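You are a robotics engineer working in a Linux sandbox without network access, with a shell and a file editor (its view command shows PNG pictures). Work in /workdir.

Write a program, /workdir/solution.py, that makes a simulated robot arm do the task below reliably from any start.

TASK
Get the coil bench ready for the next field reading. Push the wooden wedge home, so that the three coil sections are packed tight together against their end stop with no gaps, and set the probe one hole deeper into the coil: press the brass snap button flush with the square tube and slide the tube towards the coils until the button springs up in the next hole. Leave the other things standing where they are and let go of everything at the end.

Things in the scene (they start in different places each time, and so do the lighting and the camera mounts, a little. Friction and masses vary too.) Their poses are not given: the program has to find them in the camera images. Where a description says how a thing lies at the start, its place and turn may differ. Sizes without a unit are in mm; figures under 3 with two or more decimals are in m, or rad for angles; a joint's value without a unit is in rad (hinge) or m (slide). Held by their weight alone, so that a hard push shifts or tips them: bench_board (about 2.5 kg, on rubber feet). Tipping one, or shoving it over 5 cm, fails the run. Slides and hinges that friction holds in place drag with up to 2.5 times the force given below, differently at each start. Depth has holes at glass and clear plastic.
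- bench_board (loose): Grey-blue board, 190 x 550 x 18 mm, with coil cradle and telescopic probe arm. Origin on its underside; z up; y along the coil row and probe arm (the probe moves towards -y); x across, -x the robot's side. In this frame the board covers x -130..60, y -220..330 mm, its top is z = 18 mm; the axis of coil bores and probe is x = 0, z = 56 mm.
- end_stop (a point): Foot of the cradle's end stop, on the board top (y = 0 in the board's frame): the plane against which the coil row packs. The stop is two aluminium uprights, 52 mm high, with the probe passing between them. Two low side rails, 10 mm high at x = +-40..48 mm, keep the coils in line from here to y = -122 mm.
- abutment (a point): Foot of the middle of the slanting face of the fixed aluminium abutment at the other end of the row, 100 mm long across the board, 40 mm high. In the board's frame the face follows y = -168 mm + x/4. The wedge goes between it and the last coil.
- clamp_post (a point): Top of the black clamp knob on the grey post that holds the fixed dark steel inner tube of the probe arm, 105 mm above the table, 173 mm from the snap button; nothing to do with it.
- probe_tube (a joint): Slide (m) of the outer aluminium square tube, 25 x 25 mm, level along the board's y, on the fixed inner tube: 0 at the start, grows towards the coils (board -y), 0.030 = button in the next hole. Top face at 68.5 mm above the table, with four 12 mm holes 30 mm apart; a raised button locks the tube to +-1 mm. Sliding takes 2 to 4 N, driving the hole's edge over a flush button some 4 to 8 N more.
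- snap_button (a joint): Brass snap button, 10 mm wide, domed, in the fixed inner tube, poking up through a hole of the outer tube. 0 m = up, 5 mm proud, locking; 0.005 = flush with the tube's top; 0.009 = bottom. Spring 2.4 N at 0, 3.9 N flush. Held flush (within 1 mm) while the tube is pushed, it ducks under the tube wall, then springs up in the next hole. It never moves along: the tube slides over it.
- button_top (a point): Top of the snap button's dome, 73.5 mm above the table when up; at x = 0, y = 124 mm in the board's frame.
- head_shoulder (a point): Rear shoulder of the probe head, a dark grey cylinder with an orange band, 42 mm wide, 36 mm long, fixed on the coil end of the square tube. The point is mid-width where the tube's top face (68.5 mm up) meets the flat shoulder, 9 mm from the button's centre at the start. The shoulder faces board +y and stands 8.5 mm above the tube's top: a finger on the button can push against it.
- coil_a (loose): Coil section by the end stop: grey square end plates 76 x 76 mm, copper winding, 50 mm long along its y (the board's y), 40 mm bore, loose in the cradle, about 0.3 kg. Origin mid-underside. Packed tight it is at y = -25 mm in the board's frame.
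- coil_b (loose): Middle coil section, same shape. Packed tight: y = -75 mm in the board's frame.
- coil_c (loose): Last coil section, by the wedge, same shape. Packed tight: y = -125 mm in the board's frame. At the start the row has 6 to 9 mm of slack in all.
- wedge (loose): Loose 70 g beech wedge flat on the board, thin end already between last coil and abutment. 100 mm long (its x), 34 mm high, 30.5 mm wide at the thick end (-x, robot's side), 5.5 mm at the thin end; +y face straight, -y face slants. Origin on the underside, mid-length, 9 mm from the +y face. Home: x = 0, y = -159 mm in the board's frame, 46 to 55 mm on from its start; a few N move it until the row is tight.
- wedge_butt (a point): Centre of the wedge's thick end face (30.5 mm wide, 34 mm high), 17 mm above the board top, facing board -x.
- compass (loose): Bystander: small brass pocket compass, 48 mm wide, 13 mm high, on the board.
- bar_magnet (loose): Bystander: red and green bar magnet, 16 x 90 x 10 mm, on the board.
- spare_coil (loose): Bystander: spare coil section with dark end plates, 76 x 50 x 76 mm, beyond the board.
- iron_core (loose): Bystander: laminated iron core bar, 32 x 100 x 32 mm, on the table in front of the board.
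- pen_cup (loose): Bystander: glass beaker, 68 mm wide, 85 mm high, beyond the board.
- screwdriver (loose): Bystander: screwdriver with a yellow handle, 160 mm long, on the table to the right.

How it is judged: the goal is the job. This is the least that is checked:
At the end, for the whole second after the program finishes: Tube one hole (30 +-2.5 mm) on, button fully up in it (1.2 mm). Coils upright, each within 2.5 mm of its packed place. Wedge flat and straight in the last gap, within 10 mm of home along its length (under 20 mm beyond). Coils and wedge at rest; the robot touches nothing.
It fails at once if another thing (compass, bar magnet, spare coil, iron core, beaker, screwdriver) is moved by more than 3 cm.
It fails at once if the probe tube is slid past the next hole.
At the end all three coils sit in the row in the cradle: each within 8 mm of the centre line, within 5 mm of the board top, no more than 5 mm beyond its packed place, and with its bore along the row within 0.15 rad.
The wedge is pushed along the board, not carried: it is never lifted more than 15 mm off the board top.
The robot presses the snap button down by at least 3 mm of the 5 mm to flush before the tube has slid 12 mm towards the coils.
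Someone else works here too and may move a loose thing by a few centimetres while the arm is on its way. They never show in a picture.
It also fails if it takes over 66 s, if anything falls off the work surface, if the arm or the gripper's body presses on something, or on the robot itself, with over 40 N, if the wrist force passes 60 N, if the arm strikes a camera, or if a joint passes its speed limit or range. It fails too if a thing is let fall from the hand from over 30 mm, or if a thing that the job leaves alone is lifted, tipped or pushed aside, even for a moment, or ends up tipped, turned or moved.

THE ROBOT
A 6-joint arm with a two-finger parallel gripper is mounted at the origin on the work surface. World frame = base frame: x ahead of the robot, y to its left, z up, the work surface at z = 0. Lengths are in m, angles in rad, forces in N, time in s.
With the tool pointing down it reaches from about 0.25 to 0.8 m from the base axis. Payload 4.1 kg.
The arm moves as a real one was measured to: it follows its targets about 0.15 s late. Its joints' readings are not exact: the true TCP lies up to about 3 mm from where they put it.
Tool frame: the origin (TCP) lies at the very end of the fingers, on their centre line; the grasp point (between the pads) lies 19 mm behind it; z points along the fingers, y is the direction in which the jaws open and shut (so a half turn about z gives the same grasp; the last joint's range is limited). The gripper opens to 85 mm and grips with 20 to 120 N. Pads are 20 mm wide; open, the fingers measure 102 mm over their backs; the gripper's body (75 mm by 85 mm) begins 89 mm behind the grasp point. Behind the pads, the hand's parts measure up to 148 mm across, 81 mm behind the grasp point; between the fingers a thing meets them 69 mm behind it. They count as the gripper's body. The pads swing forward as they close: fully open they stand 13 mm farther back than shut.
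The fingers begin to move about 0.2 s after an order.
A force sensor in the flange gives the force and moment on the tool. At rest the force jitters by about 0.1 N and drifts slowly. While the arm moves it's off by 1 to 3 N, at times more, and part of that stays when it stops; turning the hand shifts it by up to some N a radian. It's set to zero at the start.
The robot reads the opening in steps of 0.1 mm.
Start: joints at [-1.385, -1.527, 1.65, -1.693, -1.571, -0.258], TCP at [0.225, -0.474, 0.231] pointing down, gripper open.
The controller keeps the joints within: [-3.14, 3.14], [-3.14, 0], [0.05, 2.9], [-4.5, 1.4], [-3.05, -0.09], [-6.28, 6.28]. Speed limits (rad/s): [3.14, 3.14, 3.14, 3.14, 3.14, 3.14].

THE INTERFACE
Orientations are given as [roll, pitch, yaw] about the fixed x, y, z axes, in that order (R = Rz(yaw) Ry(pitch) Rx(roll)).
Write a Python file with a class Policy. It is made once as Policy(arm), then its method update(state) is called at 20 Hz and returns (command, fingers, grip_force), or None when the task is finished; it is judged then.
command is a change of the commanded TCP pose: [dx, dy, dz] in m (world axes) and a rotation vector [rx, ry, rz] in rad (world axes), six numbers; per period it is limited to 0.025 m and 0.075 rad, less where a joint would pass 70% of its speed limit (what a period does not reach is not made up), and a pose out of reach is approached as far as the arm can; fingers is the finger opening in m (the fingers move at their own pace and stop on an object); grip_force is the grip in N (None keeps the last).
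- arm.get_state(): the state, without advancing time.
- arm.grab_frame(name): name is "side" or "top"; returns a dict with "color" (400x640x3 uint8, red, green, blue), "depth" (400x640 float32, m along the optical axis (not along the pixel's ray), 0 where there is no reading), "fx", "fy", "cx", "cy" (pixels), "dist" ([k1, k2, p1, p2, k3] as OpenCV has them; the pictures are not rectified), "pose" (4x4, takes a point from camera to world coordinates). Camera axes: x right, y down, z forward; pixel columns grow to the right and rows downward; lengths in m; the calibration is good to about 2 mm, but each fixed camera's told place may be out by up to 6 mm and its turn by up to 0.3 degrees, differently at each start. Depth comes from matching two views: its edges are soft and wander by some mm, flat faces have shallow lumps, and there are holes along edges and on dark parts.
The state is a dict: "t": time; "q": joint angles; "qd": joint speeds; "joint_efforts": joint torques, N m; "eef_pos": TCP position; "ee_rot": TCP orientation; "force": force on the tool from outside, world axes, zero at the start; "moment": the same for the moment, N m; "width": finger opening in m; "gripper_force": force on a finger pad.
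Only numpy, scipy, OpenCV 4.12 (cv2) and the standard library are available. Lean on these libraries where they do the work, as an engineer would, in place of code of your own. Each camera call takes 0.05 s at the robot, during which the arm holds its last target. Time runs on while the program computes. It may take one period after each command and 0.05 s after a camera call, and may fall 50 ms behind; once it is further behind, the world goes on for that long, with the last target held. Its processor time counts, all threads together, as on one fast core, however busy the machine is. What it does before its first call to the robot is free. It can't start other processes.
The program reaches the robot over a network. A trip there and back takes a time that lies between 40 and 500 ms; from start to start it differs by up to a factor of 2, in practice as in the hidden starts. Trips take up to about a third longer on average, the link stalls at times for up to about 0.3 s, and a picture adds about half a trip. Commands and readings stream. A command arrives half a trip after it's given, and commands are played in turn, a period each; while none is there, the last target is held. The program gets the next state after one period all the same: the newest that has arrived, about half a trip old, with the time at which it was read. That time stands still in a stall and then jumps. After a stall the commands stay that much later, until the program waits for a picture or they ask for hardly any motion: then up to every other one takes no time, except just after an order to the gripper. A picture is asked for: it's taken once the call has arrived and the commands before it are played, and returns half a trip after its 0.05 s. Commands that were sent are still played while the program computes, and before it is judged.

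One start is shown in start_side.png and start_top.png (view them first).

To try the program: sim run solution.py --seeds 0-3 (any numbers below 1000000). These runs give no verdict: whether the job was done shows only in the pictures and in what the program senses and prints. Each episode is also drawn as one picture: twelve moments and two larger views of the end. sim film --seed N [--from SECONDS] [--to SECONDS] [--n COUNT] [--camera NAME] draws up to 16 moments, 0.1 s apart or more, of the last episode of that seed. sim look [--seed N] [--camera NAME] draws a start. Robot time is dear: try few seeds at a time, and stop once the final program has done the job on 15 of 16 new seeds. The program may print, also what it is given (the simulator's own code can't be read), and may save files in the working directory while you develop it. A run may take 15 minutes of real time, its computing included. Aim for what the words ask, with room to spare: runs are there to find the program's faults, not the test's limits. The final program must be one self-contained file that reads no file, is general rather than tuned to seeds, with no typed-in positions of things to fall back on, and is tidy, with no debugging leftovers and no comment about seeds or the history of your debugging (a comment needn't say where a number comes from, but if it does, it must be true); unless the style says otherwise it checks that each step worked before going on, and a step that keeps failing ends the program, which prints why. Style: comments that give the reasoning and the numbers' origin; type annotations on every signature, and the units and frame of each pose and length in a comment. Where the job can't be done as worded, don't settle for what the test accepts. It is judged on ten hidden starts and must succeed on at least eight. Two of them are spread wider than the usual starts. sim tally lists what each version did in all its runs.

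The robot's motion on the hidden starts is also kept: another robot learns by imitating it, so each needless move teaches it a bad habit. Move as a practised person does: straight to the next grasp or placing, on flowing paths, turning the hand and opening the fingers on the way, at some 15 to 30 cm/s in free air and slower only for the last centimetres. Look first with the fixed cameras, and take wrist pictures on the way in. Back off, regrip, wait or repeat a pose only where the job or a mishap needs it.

View /workdir/start_side.png

View /workdir/start_top.png

```bash
cd /workdir; ls -la; sim --help; sim run --help; sim look --help; sim film --help; nproc; python3 -V; python3 -c "import matplotlib"
```

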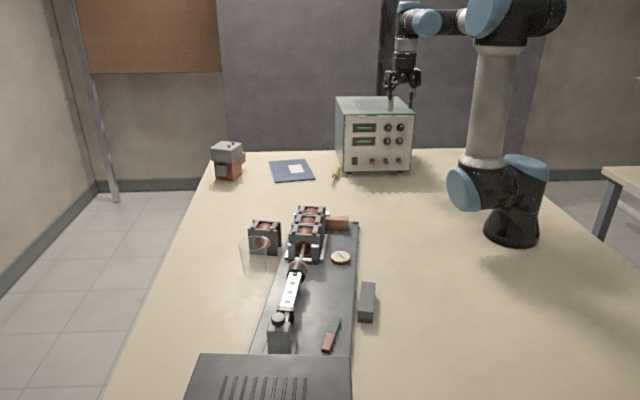

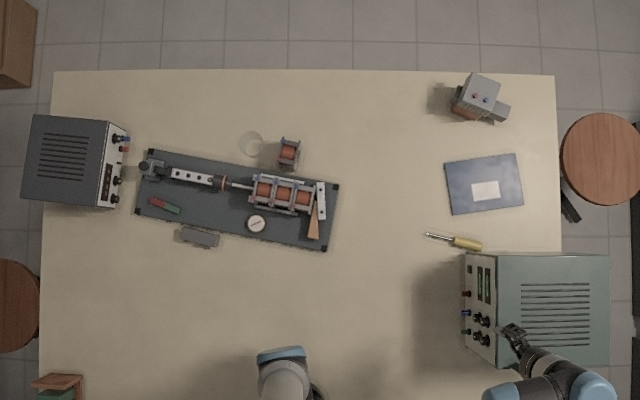

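```text
total 616
drwxr-xr-x  3 agent agent   4096 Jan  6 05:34 .
drwxr-xr-x 23 root  root    4096 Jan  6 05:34 ..
drwxr-xr-x  2 agent agent   4096 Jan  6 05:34 pics
-rw-r--r--  1 agent agent 303492 Jan  1  1970 start_side.png
-rw-r--r--  1 agent agent 310656 Jan  1  1970 start_top.png
usage: sim [-h] {run,look,film,tally} ...

positional arguments:
  {run,look,film,tally}

options:
  -h, --help            show this help message and exit
usage: sim run [-h] [--seeds SEEDS] [--film] program

positional arguments:
  program

options:
  -h, --help     show this help message and exit
  --seeds SEEDS
  --film
usage: sim look [-h] [--seed SEED] [--camera CAMERA]

options:
  -h, --help       show this help message and exit
  --seed SEED
  --camera CAMERA
usage: sim film [-h] [--seed SEED] [--from START] [--to STOP] [--n N]
                [--camera CAMERA]

options:
  -h, --help       show this help message and exit
  --seed SEED
  --from START
  --to STOP
  --n N
  --camera CAMERA
4
Python 3.13.15
Traceback (most recent call last):
  File "<string>", line 1, in <module>
    import matplotlib
ModuleNotFoundError: No module named 'matplotlib'
```

```bash
cd /workdir; mkdir -p data; cat > grab.py <<'E'
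import numpy as np, pickle, time, os
class Policy:
    def __init__(s, arm):
        s.arm=arm
        st=arm.get_state()
        fr={'state':st,'top':[],'side':[]}
        for i in range(3):
            for n in ('top','side'):
                fr[n].append(arm.grab_frame(n)); print(n,arm.get_state()['t'])
        name='data/f_%d.pkl'%int(fr['top'][0]['color'].sum())
        pickle.dump(fr,open('/workdir/'+name,'wb')); print(name)
        print(st)
        for n in ('top','side'): print({k:v for k,v in fr[n][0].items() if k not in('color','depth')})
    def update(s,state): return None
E
time sim run grab.py --seeds 0-1; ls data pics
```

```text
seed 0: ran (2.02 s)
  peaks (forces smoothed over 0.04 s; joint_speed as a share of its limit): {'wrist_N': 0.03, 'joint_speed': 0.0}
  printed:
    top 0.0917
    side 0.2
    top 0.35
    side 0.475
    top 0.5917
    side 0.7083
    data/f_89700393.pkl
    {'t': 0.0, 'q': array([-1.385112, -1.527108,  1.649616, -1.6932  , -1.5708  , -0.25812 ]), 'qd': array([ 0.00055244, -0.00017037, -0.00085339, -0.00067829, -0.00032088,
           -0.00024128]), 'joint_efforts': array([ 3.52978323e-02, -2.48605070e+01, -2.29461428e+01, -2.55894726e+00,
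           -1.95141343e-03,  1.71316378e-02]), 'eef_pos': array([ 0.22540655, -0.47412733,  0.23115494]), 'ee_rot': array([-3.14156957e+00,  1.01808248e-04, -1.12699200e+00]), 'force': array([0., 0., 0.]), 'moment': array([-4.26964389e-05, -6.00752536e-04,  3.63401457e-04]), 'gripper_force': 0.0, 'width': 0.085412}
    {'fx': 443.7513738323726, 'fy': 443.7513738323726, 'cx': 317.0629113864923, 'cy': 197.82092791409247, 'dist': array([-0.09750005,  0.        ,  0.        ,  0.        ,  0.        ]), 'pose': array([[-0.00735144, -0.99688859,  0.07847989,  0.4656448 ],
           [-0.99997078,  0.00716435, -0.00266518, -0.04761948],
           [ 0.00209463, -0.07849719, -0.99691213,  1.22565855],
           [ 0.        ,  0.        ,  0.        ,  1.        ]])}
    {'fx': 418.21861722624385, 'fy': 418.21861722624385, 'cx': 324.12193110469406, 'cy': 201.65437360587762, 'dist': array([-0.03720385,  0.        ,  0.        ,  0.        ,  0.        ]), 'pose': array([[-0.99840835,  0.00639875, -0.05603405,  0.62160836],
           [ 0.05331254,  0.4312098 , -0.90067524,  0.98295982],
           [ 0.01839924, -0.902229  , -0.4308646 ,  0.57974836],
           [ 0.        ,  0.        ,  0.        ,  1.        ]])}
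seed 1: ran (2.02 s)
  peaks (forces smoothed over 0.04 s; joint_speed as a share of its limit): {'wrist_N': 0.03, 'joint_speed': 0.0}
  printed:
    top 0.1
    side 0.2167
    top 0.3417
    side 0.45
    top 0.5667
    side 0.6917
    data/f_89338052.pkl
    {'t': 0.0, 'q': array([-1.3851  , -1.527096,  1.649604, -1.693212, -1.5708  , -0.258096]), 'qd': array([-0.00015132,  0.00032574, -0.00070329, -0.00029709,  0.00163748,
            0.00064671]), 'joint_efforts': array([  0.04459664, -24.91673678, -22.92491966,  -2.55257917,
             0.04543322,   0.03991116]), 'eef_pos': array([ 0.22541387, -0.47413327,  0.23115592]), 'ee_rot': array([-3.14157264e+00,  9.02062690e-05, -1.12700400e+00]), 'force': array([0., 0., 0.]), 'moment': array([0.00696306, 0.00464177, 0.00262376]), 'gripper_force': 0.0, 'width': 0.085412}
    {'fx': 443.7513738323726, 'fy': 443.7513738323726, 'cx': 317.0629113864923, 'cy': 197.82092791409247, 'dist': array([-0.09750005,  0.        ,  0.        ,  0.        ,  0.        ]), 'pose': array([[-2.01259978e-02, -9.95896172e-01,  8.82369479e-02,
             4.48138780e-01],
           [-9.99794296e-01,  2.02691356e-02,  7.26416145e-04,
            -3.70469313e-02],
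           [-2.51192172e-03, -8.82041774e-02, -9.96099249e-01,
             1.24671795e+00],
           [ 0.00000000e+00,  0.00000000e+00,  0.00000000e+00,
             1.00000000e+00]])}
    {'fx': 418.21861722624385, 'fy': 418.21861722624385, 'cx': 324.12193110469406, 'cy': 201.65437360587762, 'dist': array([-0.03720385,  0.        ,  0.        ,  0.        ,  0.        ]), 'pose': array([[-0.99689788,  0.05154837, -0.05947588,  0.62117506],
           [ 0.0760525 ,  0.43634657, -0.8965588 ,  0.99728873],
           [-0.02026405, -0.89830086, -0.43891336,  0.59416671],
           [ 0.        ,  0.        ,  0.        ,  1.        ]])}
2 run
data:
f_89338052.pkl
f_89700393.pkl

pics:

real	0m4.295s
user	0m0.025s
sys	0m0.000s
```

```bash
cd /workdir; rm data/*; cat > grab.py <<'E'
import numpy as np, pickle
class Policy:
    def __init__(s, arm):
        fr={'state':arm.get_state(),'top':[],'side':[]}
        for i in range(3):
            for n in ('top','side'):
                fr[n].append(arm.grab_frame(n))
        name='data/f_%d.pkl'%int(fr['top'][0]['color'].sum())
        pickle.dump(fr,open('/workdir/'+name,'wb')); print(name, arm.get_state()['t'])
    def update(s,state): return None
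E
sim run grab.py --seeds 0-11 > log; cat log | grep -v -e peaks -e printed; python3 - <<'E'
import re,os
t=open('log').read()
for s,f in re.findall(r'seed (\d+):.*?(data/f_\d+.pkl)',t,re.S): os.rename(f,f'data/s{s}.pkl')
E
ls data pics . ; cat > v.py <<'E'
import pickle,cv2,numpy as np
T=[];S=[]
for s in range(12):
    f=pickle.load(open(f'data/s{s}.pkl','rb'))
    T.append(f['top'][0]['color'][:,:,::-1]);S.append(f['side'][0]['color'][:,:,::-1])
for n,L in(('T',T),('S',S)):
    cv2.imwrite(f'pics/{n}.png',np.vstack([np.hstack(L[i:i+3]) for i in range(0,12,3)]))
E
python3 v.py
```

View /workdir/pics/T.png

View /workdir/pics/S.png

```text
seed 0: ran (2.02 s)
    data/f_89700393.pkl 0.7083
seed 1: ran (2.02 s)
    data/f_89338052.pkl 0.6917
seed 2: ran (2.25 s)
    data/f_77131525.pkl 0.9167
seed 3: ran (2.25 s)
    data/f_86379504.pkl 0.9083
seed 4: ran (2.07 s)
    data/f_86600521.pkl 0.7417
seed 5: ran (2.07 s)
    data/f_75343551.pkl 0.7417
seed 6: ran (2.12 s)
    data/f_77528763.pkl 0.7917
seed 7: ran (2.14 s)
    data/f_88198893.pkl 0.8083
seed 8: ran (2.18 s)
    data/f_77662806.pkl 0.8417
seed 9: ran (2.14 s)
    data/f_84457829.pkl 0.8167
seed 10: ran (2.0 s)
    data/f_76519802.pkl 0.675
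seed 11: ran (2.02 s)
    data/f_93187633.pkl 0.7
12 run
.:
data
grab.py
log
pics
start_side.png
start_top.png

data:
s0.pkl
s1.pkl
s10.pkl
s11.pkl
s2.pkl
s3.pkl
s4.pkl
s5.pkl
s6.pkl
s7.pkl
s8.pkl
s9.pkl

pics:
```

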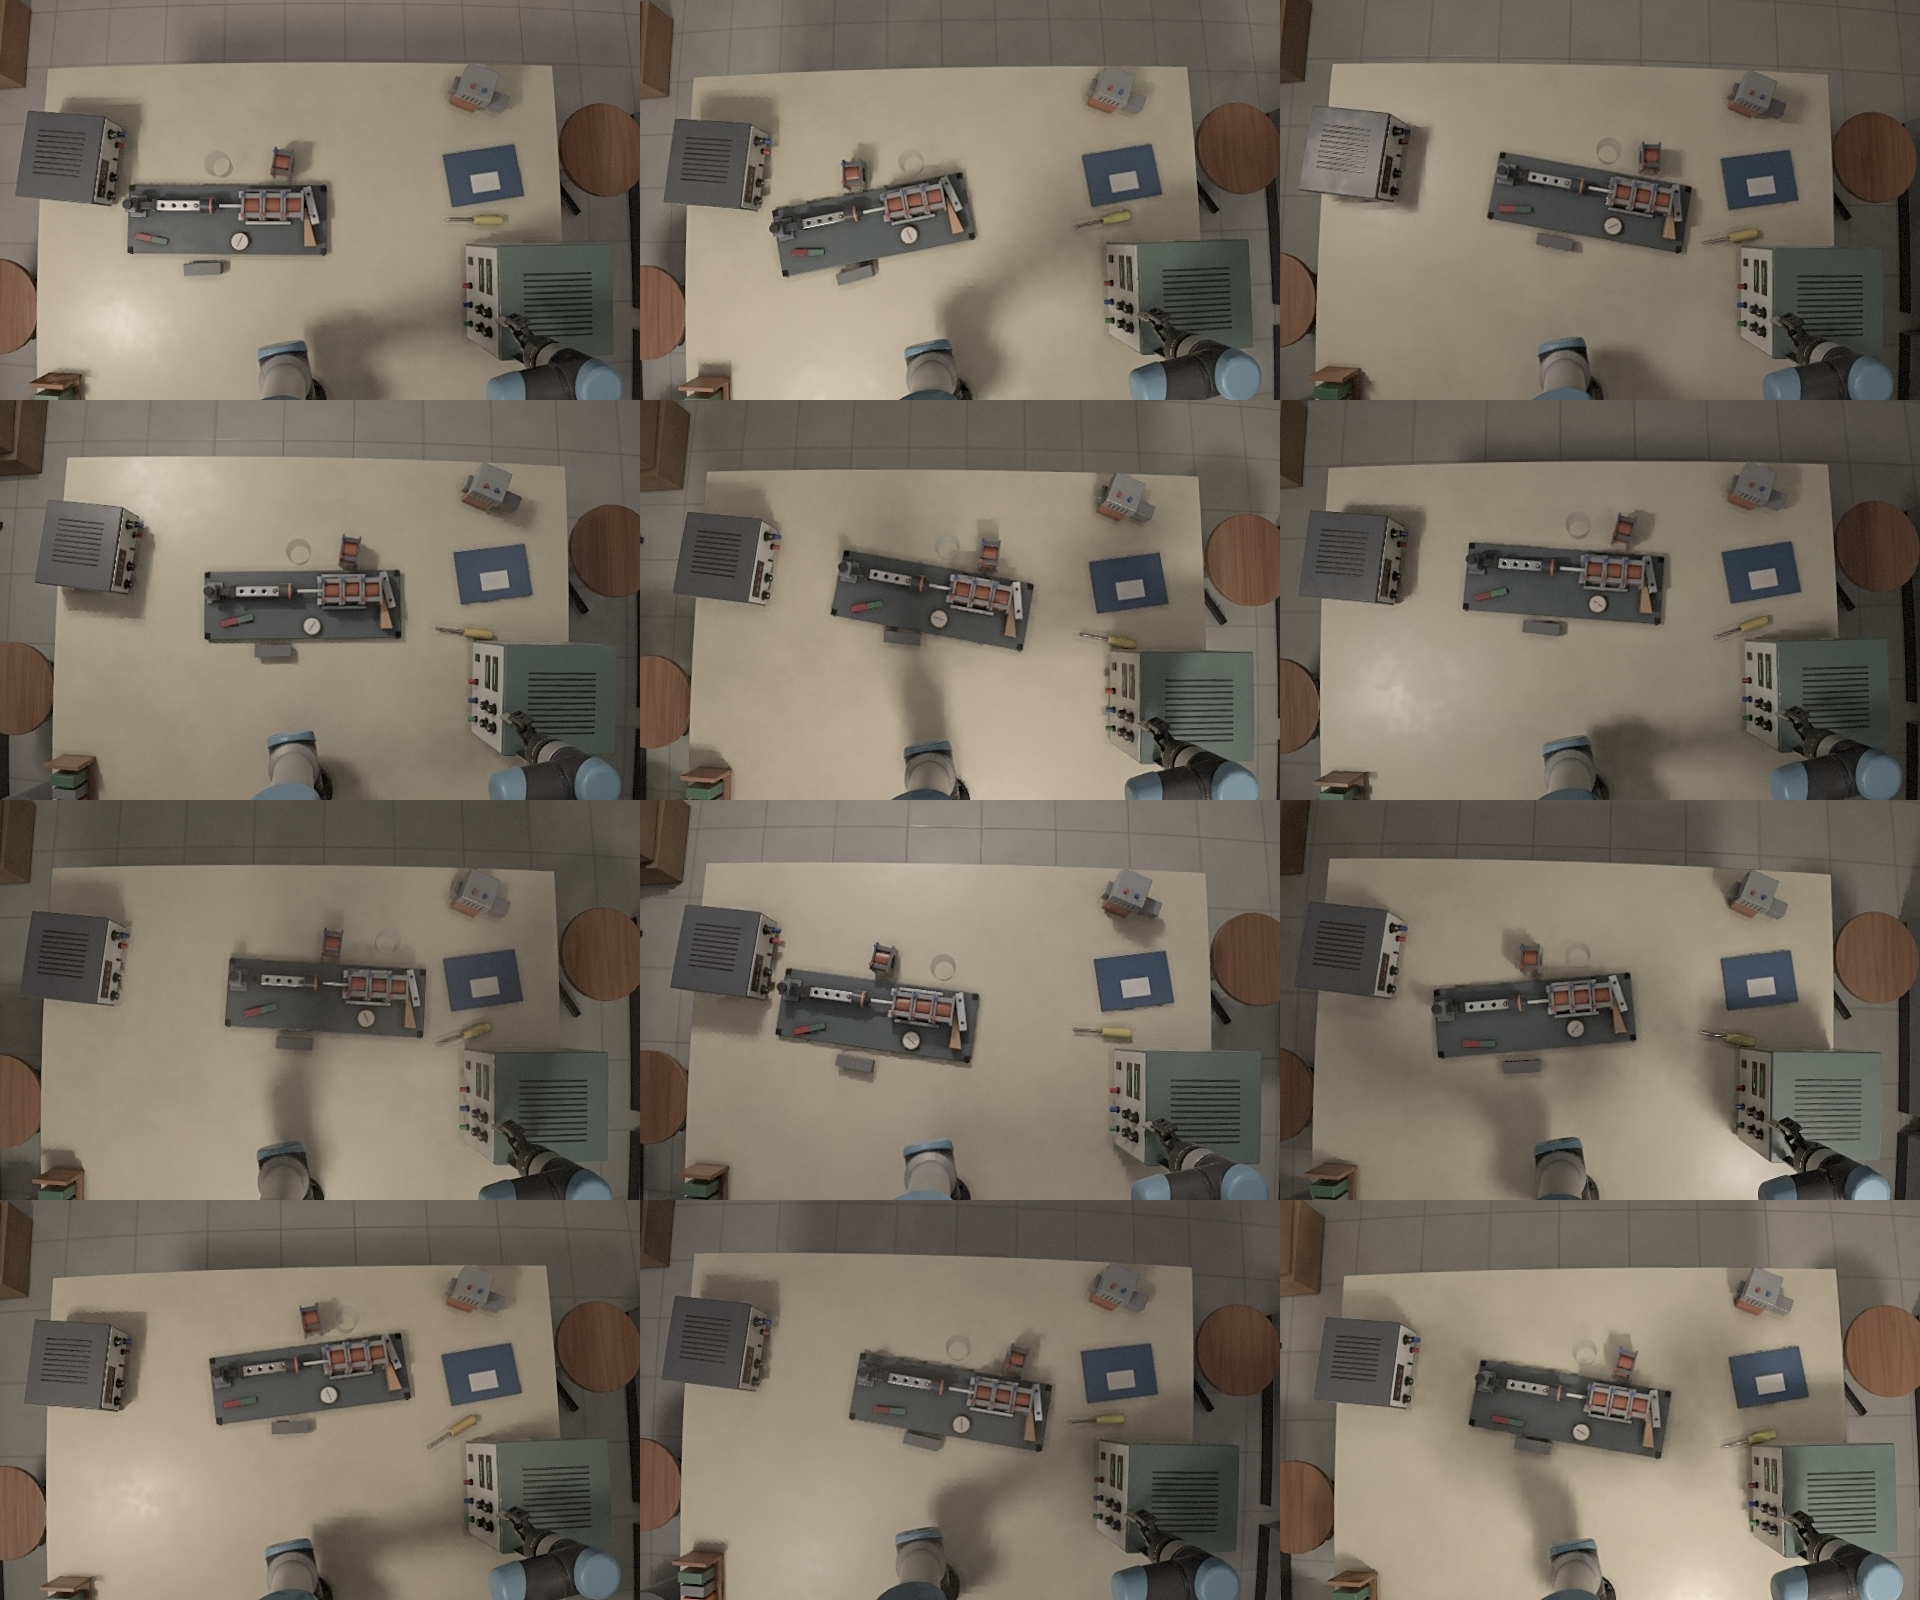

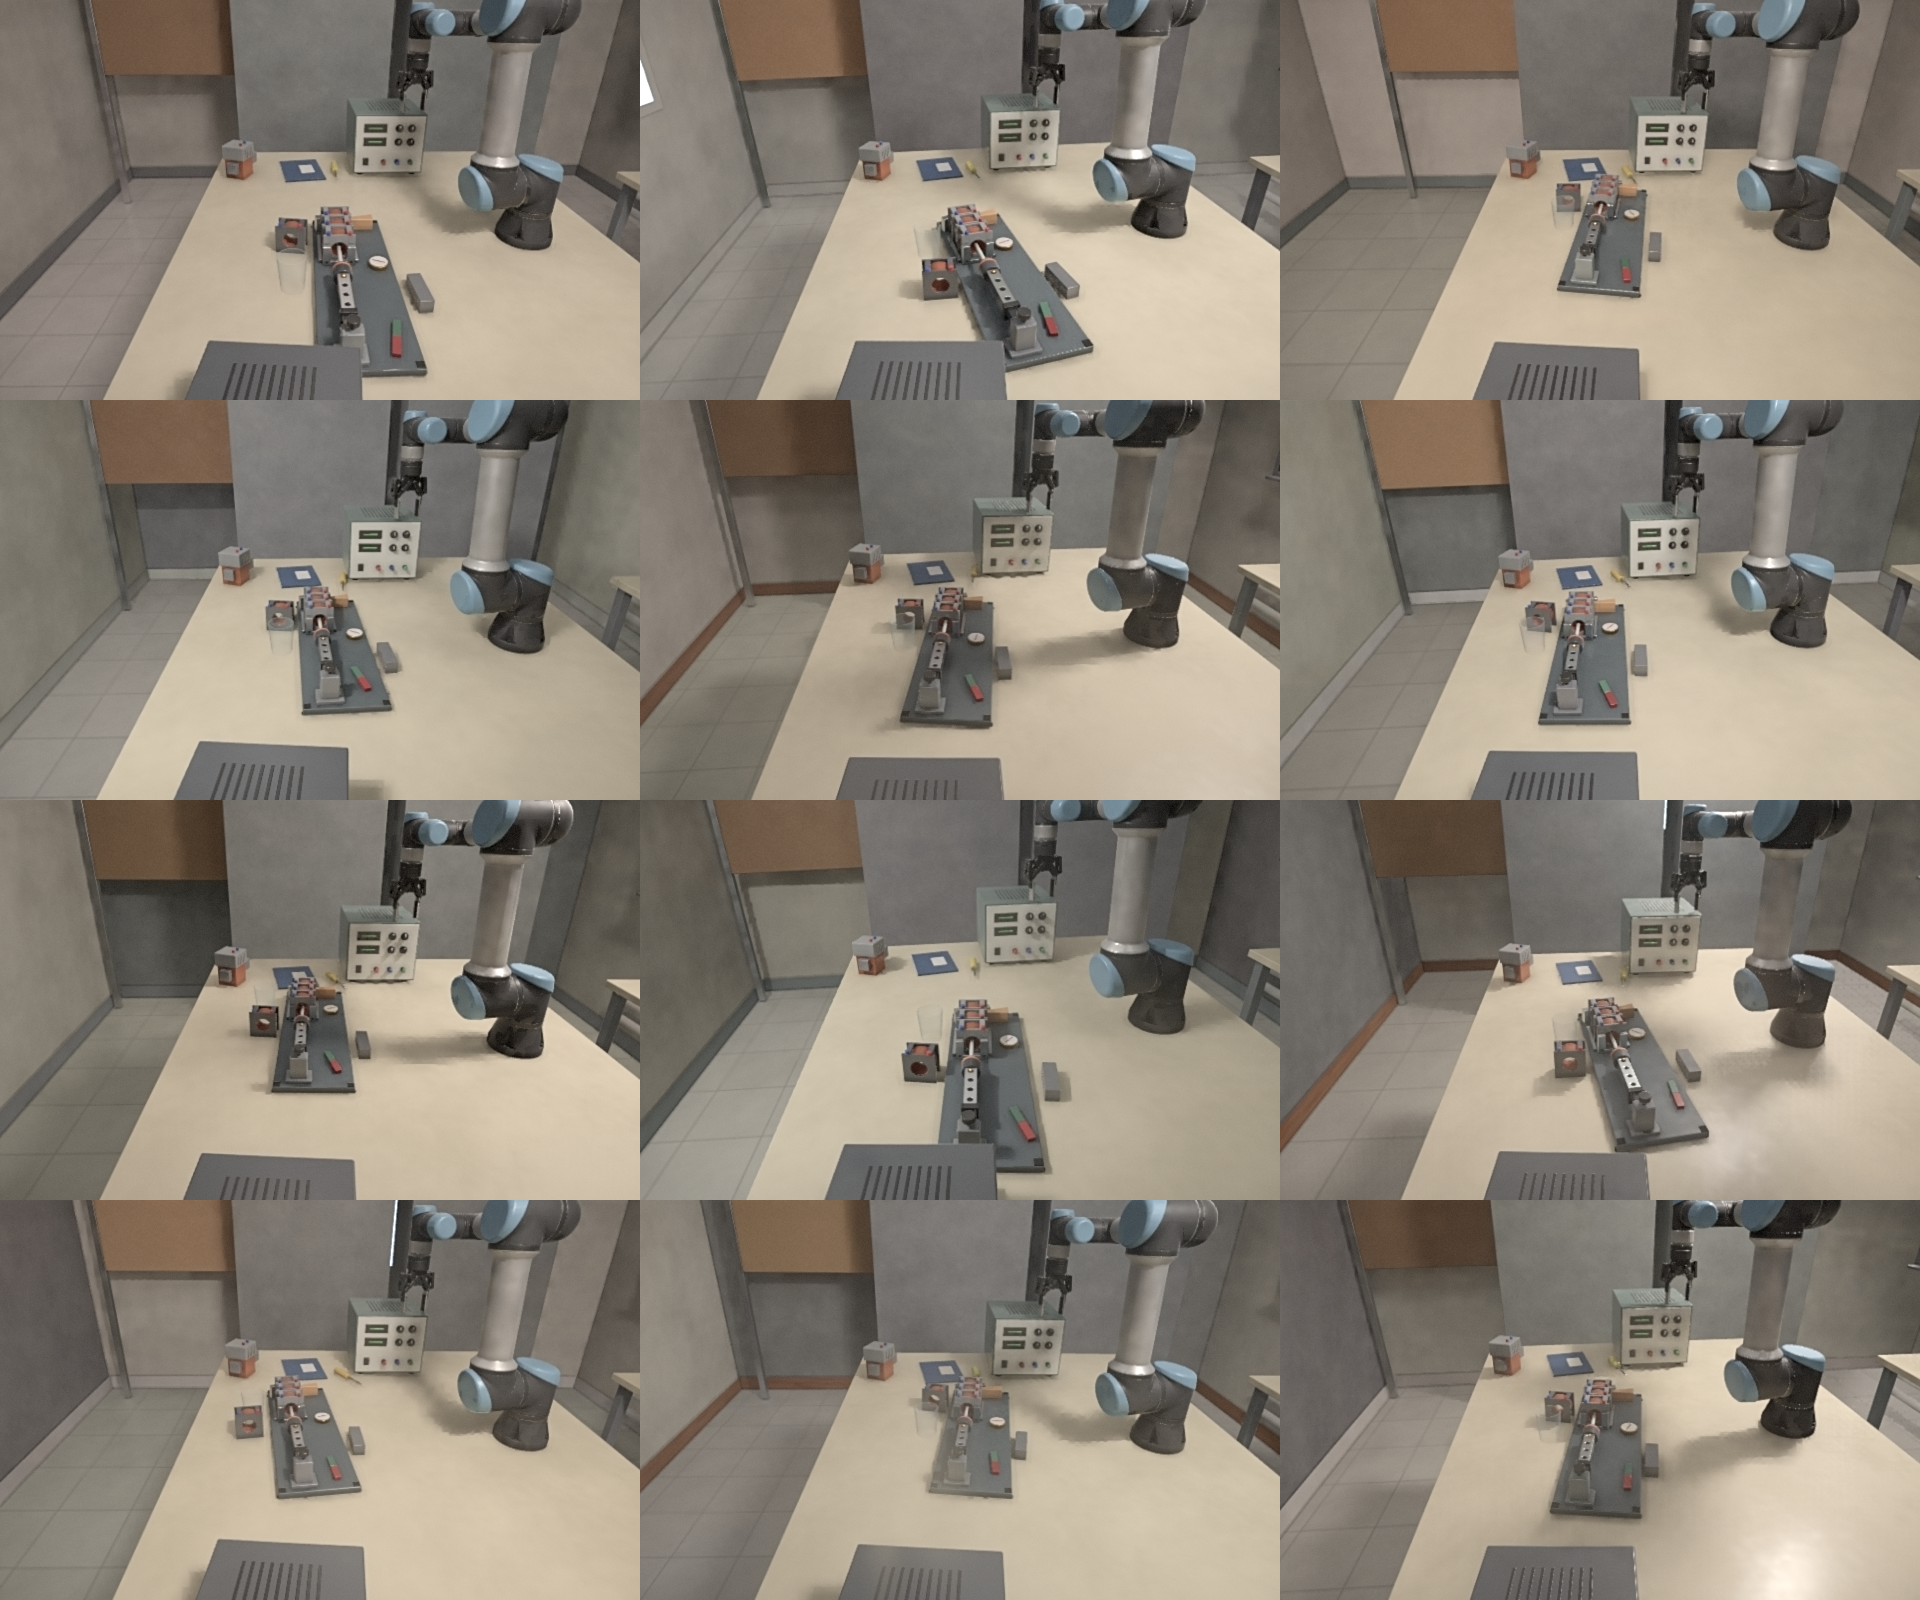

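```bash
cd /workdir; cat > v2.py <<'E'
import pickle,cv2,numpy as np
def cloud(f):
    K=np.array([[f['fx'],0,f['cx']],[0,f['fy'],f['cy']],[0,0,1]])
    u,v=np.meshgrid(np.arange(640.),np.arange(400.))
    r=cv2.undistortPoints(np.stack([u,v],-1).reshape(-1,1,2),K,f['dist']).reshape(400,640,2)
    r=np.dstack([r,np.ones((400,640))])
    return (r*f['depth'][...,None])@f['pose'][:3,:3].T+f['pose'][:3,3]
if __name__=='__main__':
  d=pickle.load(open('data/s0.pkl','rb'))
  f=d['top'][0];P=cloud(f)
  z=cv2.applyColorMap(np.clip((P[...,2]+.02)/.13*255,0,255).astype(np.uint8),cv2.COLORMAP_TURBO); z[f['depth']==0]=0
  c=lambda im:cv2.resize(im[165:275,110:345],None,fx=7,fy=7,interpolation=cv2.INTER_CUBIC)
  cv2.imwrite('pics/a.png',np.vstack([c(f['color'][...,::-1]),c(z)]))
  f=d['side'][0];P=cloud(f)
  z=cv2.applyColorMap(np.clip((P[...,2]+.02)/.13*255,0,255).astype(np.uint8),cv2.COLORMAP_TURBO); z[f['depth']==0]=0
  c=lambda im:cv2.resize(im[195:385,290:440],None,fx=6,fy=6,interpolation=cv2.INTER_CUBIC)
  cv2.imwrite('pics/b.png',np.hstack([c(f['color'][...,::-1]),c(z)]))
  for s in range(12):
    d=pickle.load(open(f'data/s{s}.pkl','rb'))
    for n in('top','side'):
      f=d[n][0];P=cloud(f)[f['depth']>0]
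      Q=P[(abs(P[:,2])<.012)&(P[:,0]>.1)&(P[:,0]<.85)&(abs(P[:,1])<.6)]
      A=np.c_[Q[:,0]-.5,Q[:,1],np.ones(len(Q))];k=np.linalg.lstsq(A,Q[:,2],rcond=None)[0]
      B=P[(P[:,0]>.3)&(P[:,0]<.5)&(P[:,1]<-.4)&(P[:,1]>-.7)&(P[:,2]>.15)&(P[:,2]<.25)]
      print(s,n,(k*1000).round(1),(np.std(A@k-Q[:,2])*1000).round(1),np.percentile(B,[50,99],axis=0).round(3).ravel())
E
python3 v2.py
```

View /workdir/pics/a.png

View /workdir/pics/b.png

```text
0 top [-0.3  0.7  6.4] 2.9 [ 0.366 -0.551  0.239  0.432 -0.448  0.245]
0 side [-4.5  1.4  2.8] 2.7 [ 0.368 -0.447  0.215  0.429 -0.434  0.236]
1 top [-0.6  3.8 -1.1] 3.8 [ 0.362 -0.552  0.23   0.424 -0.445  0.236]
1 side [-2.5 -2.4 -0.1] 2.9 [ 0.371 -0.462  0.213  0.43  -0.449  0.24 ]
2 top [ 3.5 -0.4  3.4] 3.4 [ 0.368 -0.556  0.237  0.434 -0.455  0.243]
2 side [ 6.9 -1.1 -3.3] 3.5 [ 0.37  -0.462  0.212  0.434 -0.446  0.236]
3 top [-0.2 -2.7  6.5] 2.9 [ 0.366 -0.556  0.242  0.43  -0.454  0.248]
3 side [ 1.4 -5.5  4. ] 2.4 [ 0.368 -0.46   0.218  0.43  -0.446  0.249]
4 top [-1.  -0.9  1.2] 3.6 [ 0.36  -0.558  0.235  0.422 -0.451  0.241]
4 side [-0.3  0.2 -4. ] 4.1 [ 0.371 -0.471  0.212  0.43  -0.452  0.234]
5 top [ 0.8 -0.6  2.5] 3.4 [ 0.363 -0.556  0.235  0.425 -0.452  0.24 ]
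5 side [2.6 1.9 4.5] 2.5 [ 0.373 -0.449  0.212  0.432 -0.433  0.243]
6 top [ 0.9 -4.2  6.1] 2.9 [ 0.366 -0.56   0.242  0.43  -0.455  0.248]
6 side [ 4.4 -4.  -2.1] 3.2 [ 0.371 -0.47   0.209  0.43  -0.456  0.238]
7 top [ 4.2 -2.1 -1.7] 3.9 [ 0.364 -0.558  0.232  0.428 -0.456  0.238]
7 side [ 0.9 -1.  -0.8] 3.0 [ 0.372 -0.467  0.213  0.433 -0.455  0.243]
8 top [ 1.3 -0.9 -0.8] 3.8 [ 0.366 -0.56   0.233  0.429 -0.458  0.24 ]
8 side [-1.5 -2.3  5.7] 2.5 [ 0.371 -0.461  0.216  0.43  -0.447  0.246]
9 top [ 1.6 -1.   4.1] 3.3 [ 0.365 -0.554  0.238  0.432 -0.447  0.243]
9 side [ 1.5  0.1 -4.1] 4.2 [ 0.372 -0.454  0.212  0.441 -0.441  0.234]
10 top [-0.4  2.3  5.8] 3.1 [ 0.366 -0.556  0.237  0.428 -0.452  0.243]
10 side [-2.2 -0.9 -3.6] 3.8 [ 0.371 -0.46   0.213  0.433 -0.445  0.232]
11 top [-2.5 -1.9 -1.7] 4.1 [ 0.361 -0.559  0.234  0.423 -0.455  0.24 ]
11 side [-1.1 -0.9  0.1] 2.9 [ 0.372 -0.472  0.21   0.437 -0.458  0.239]
```

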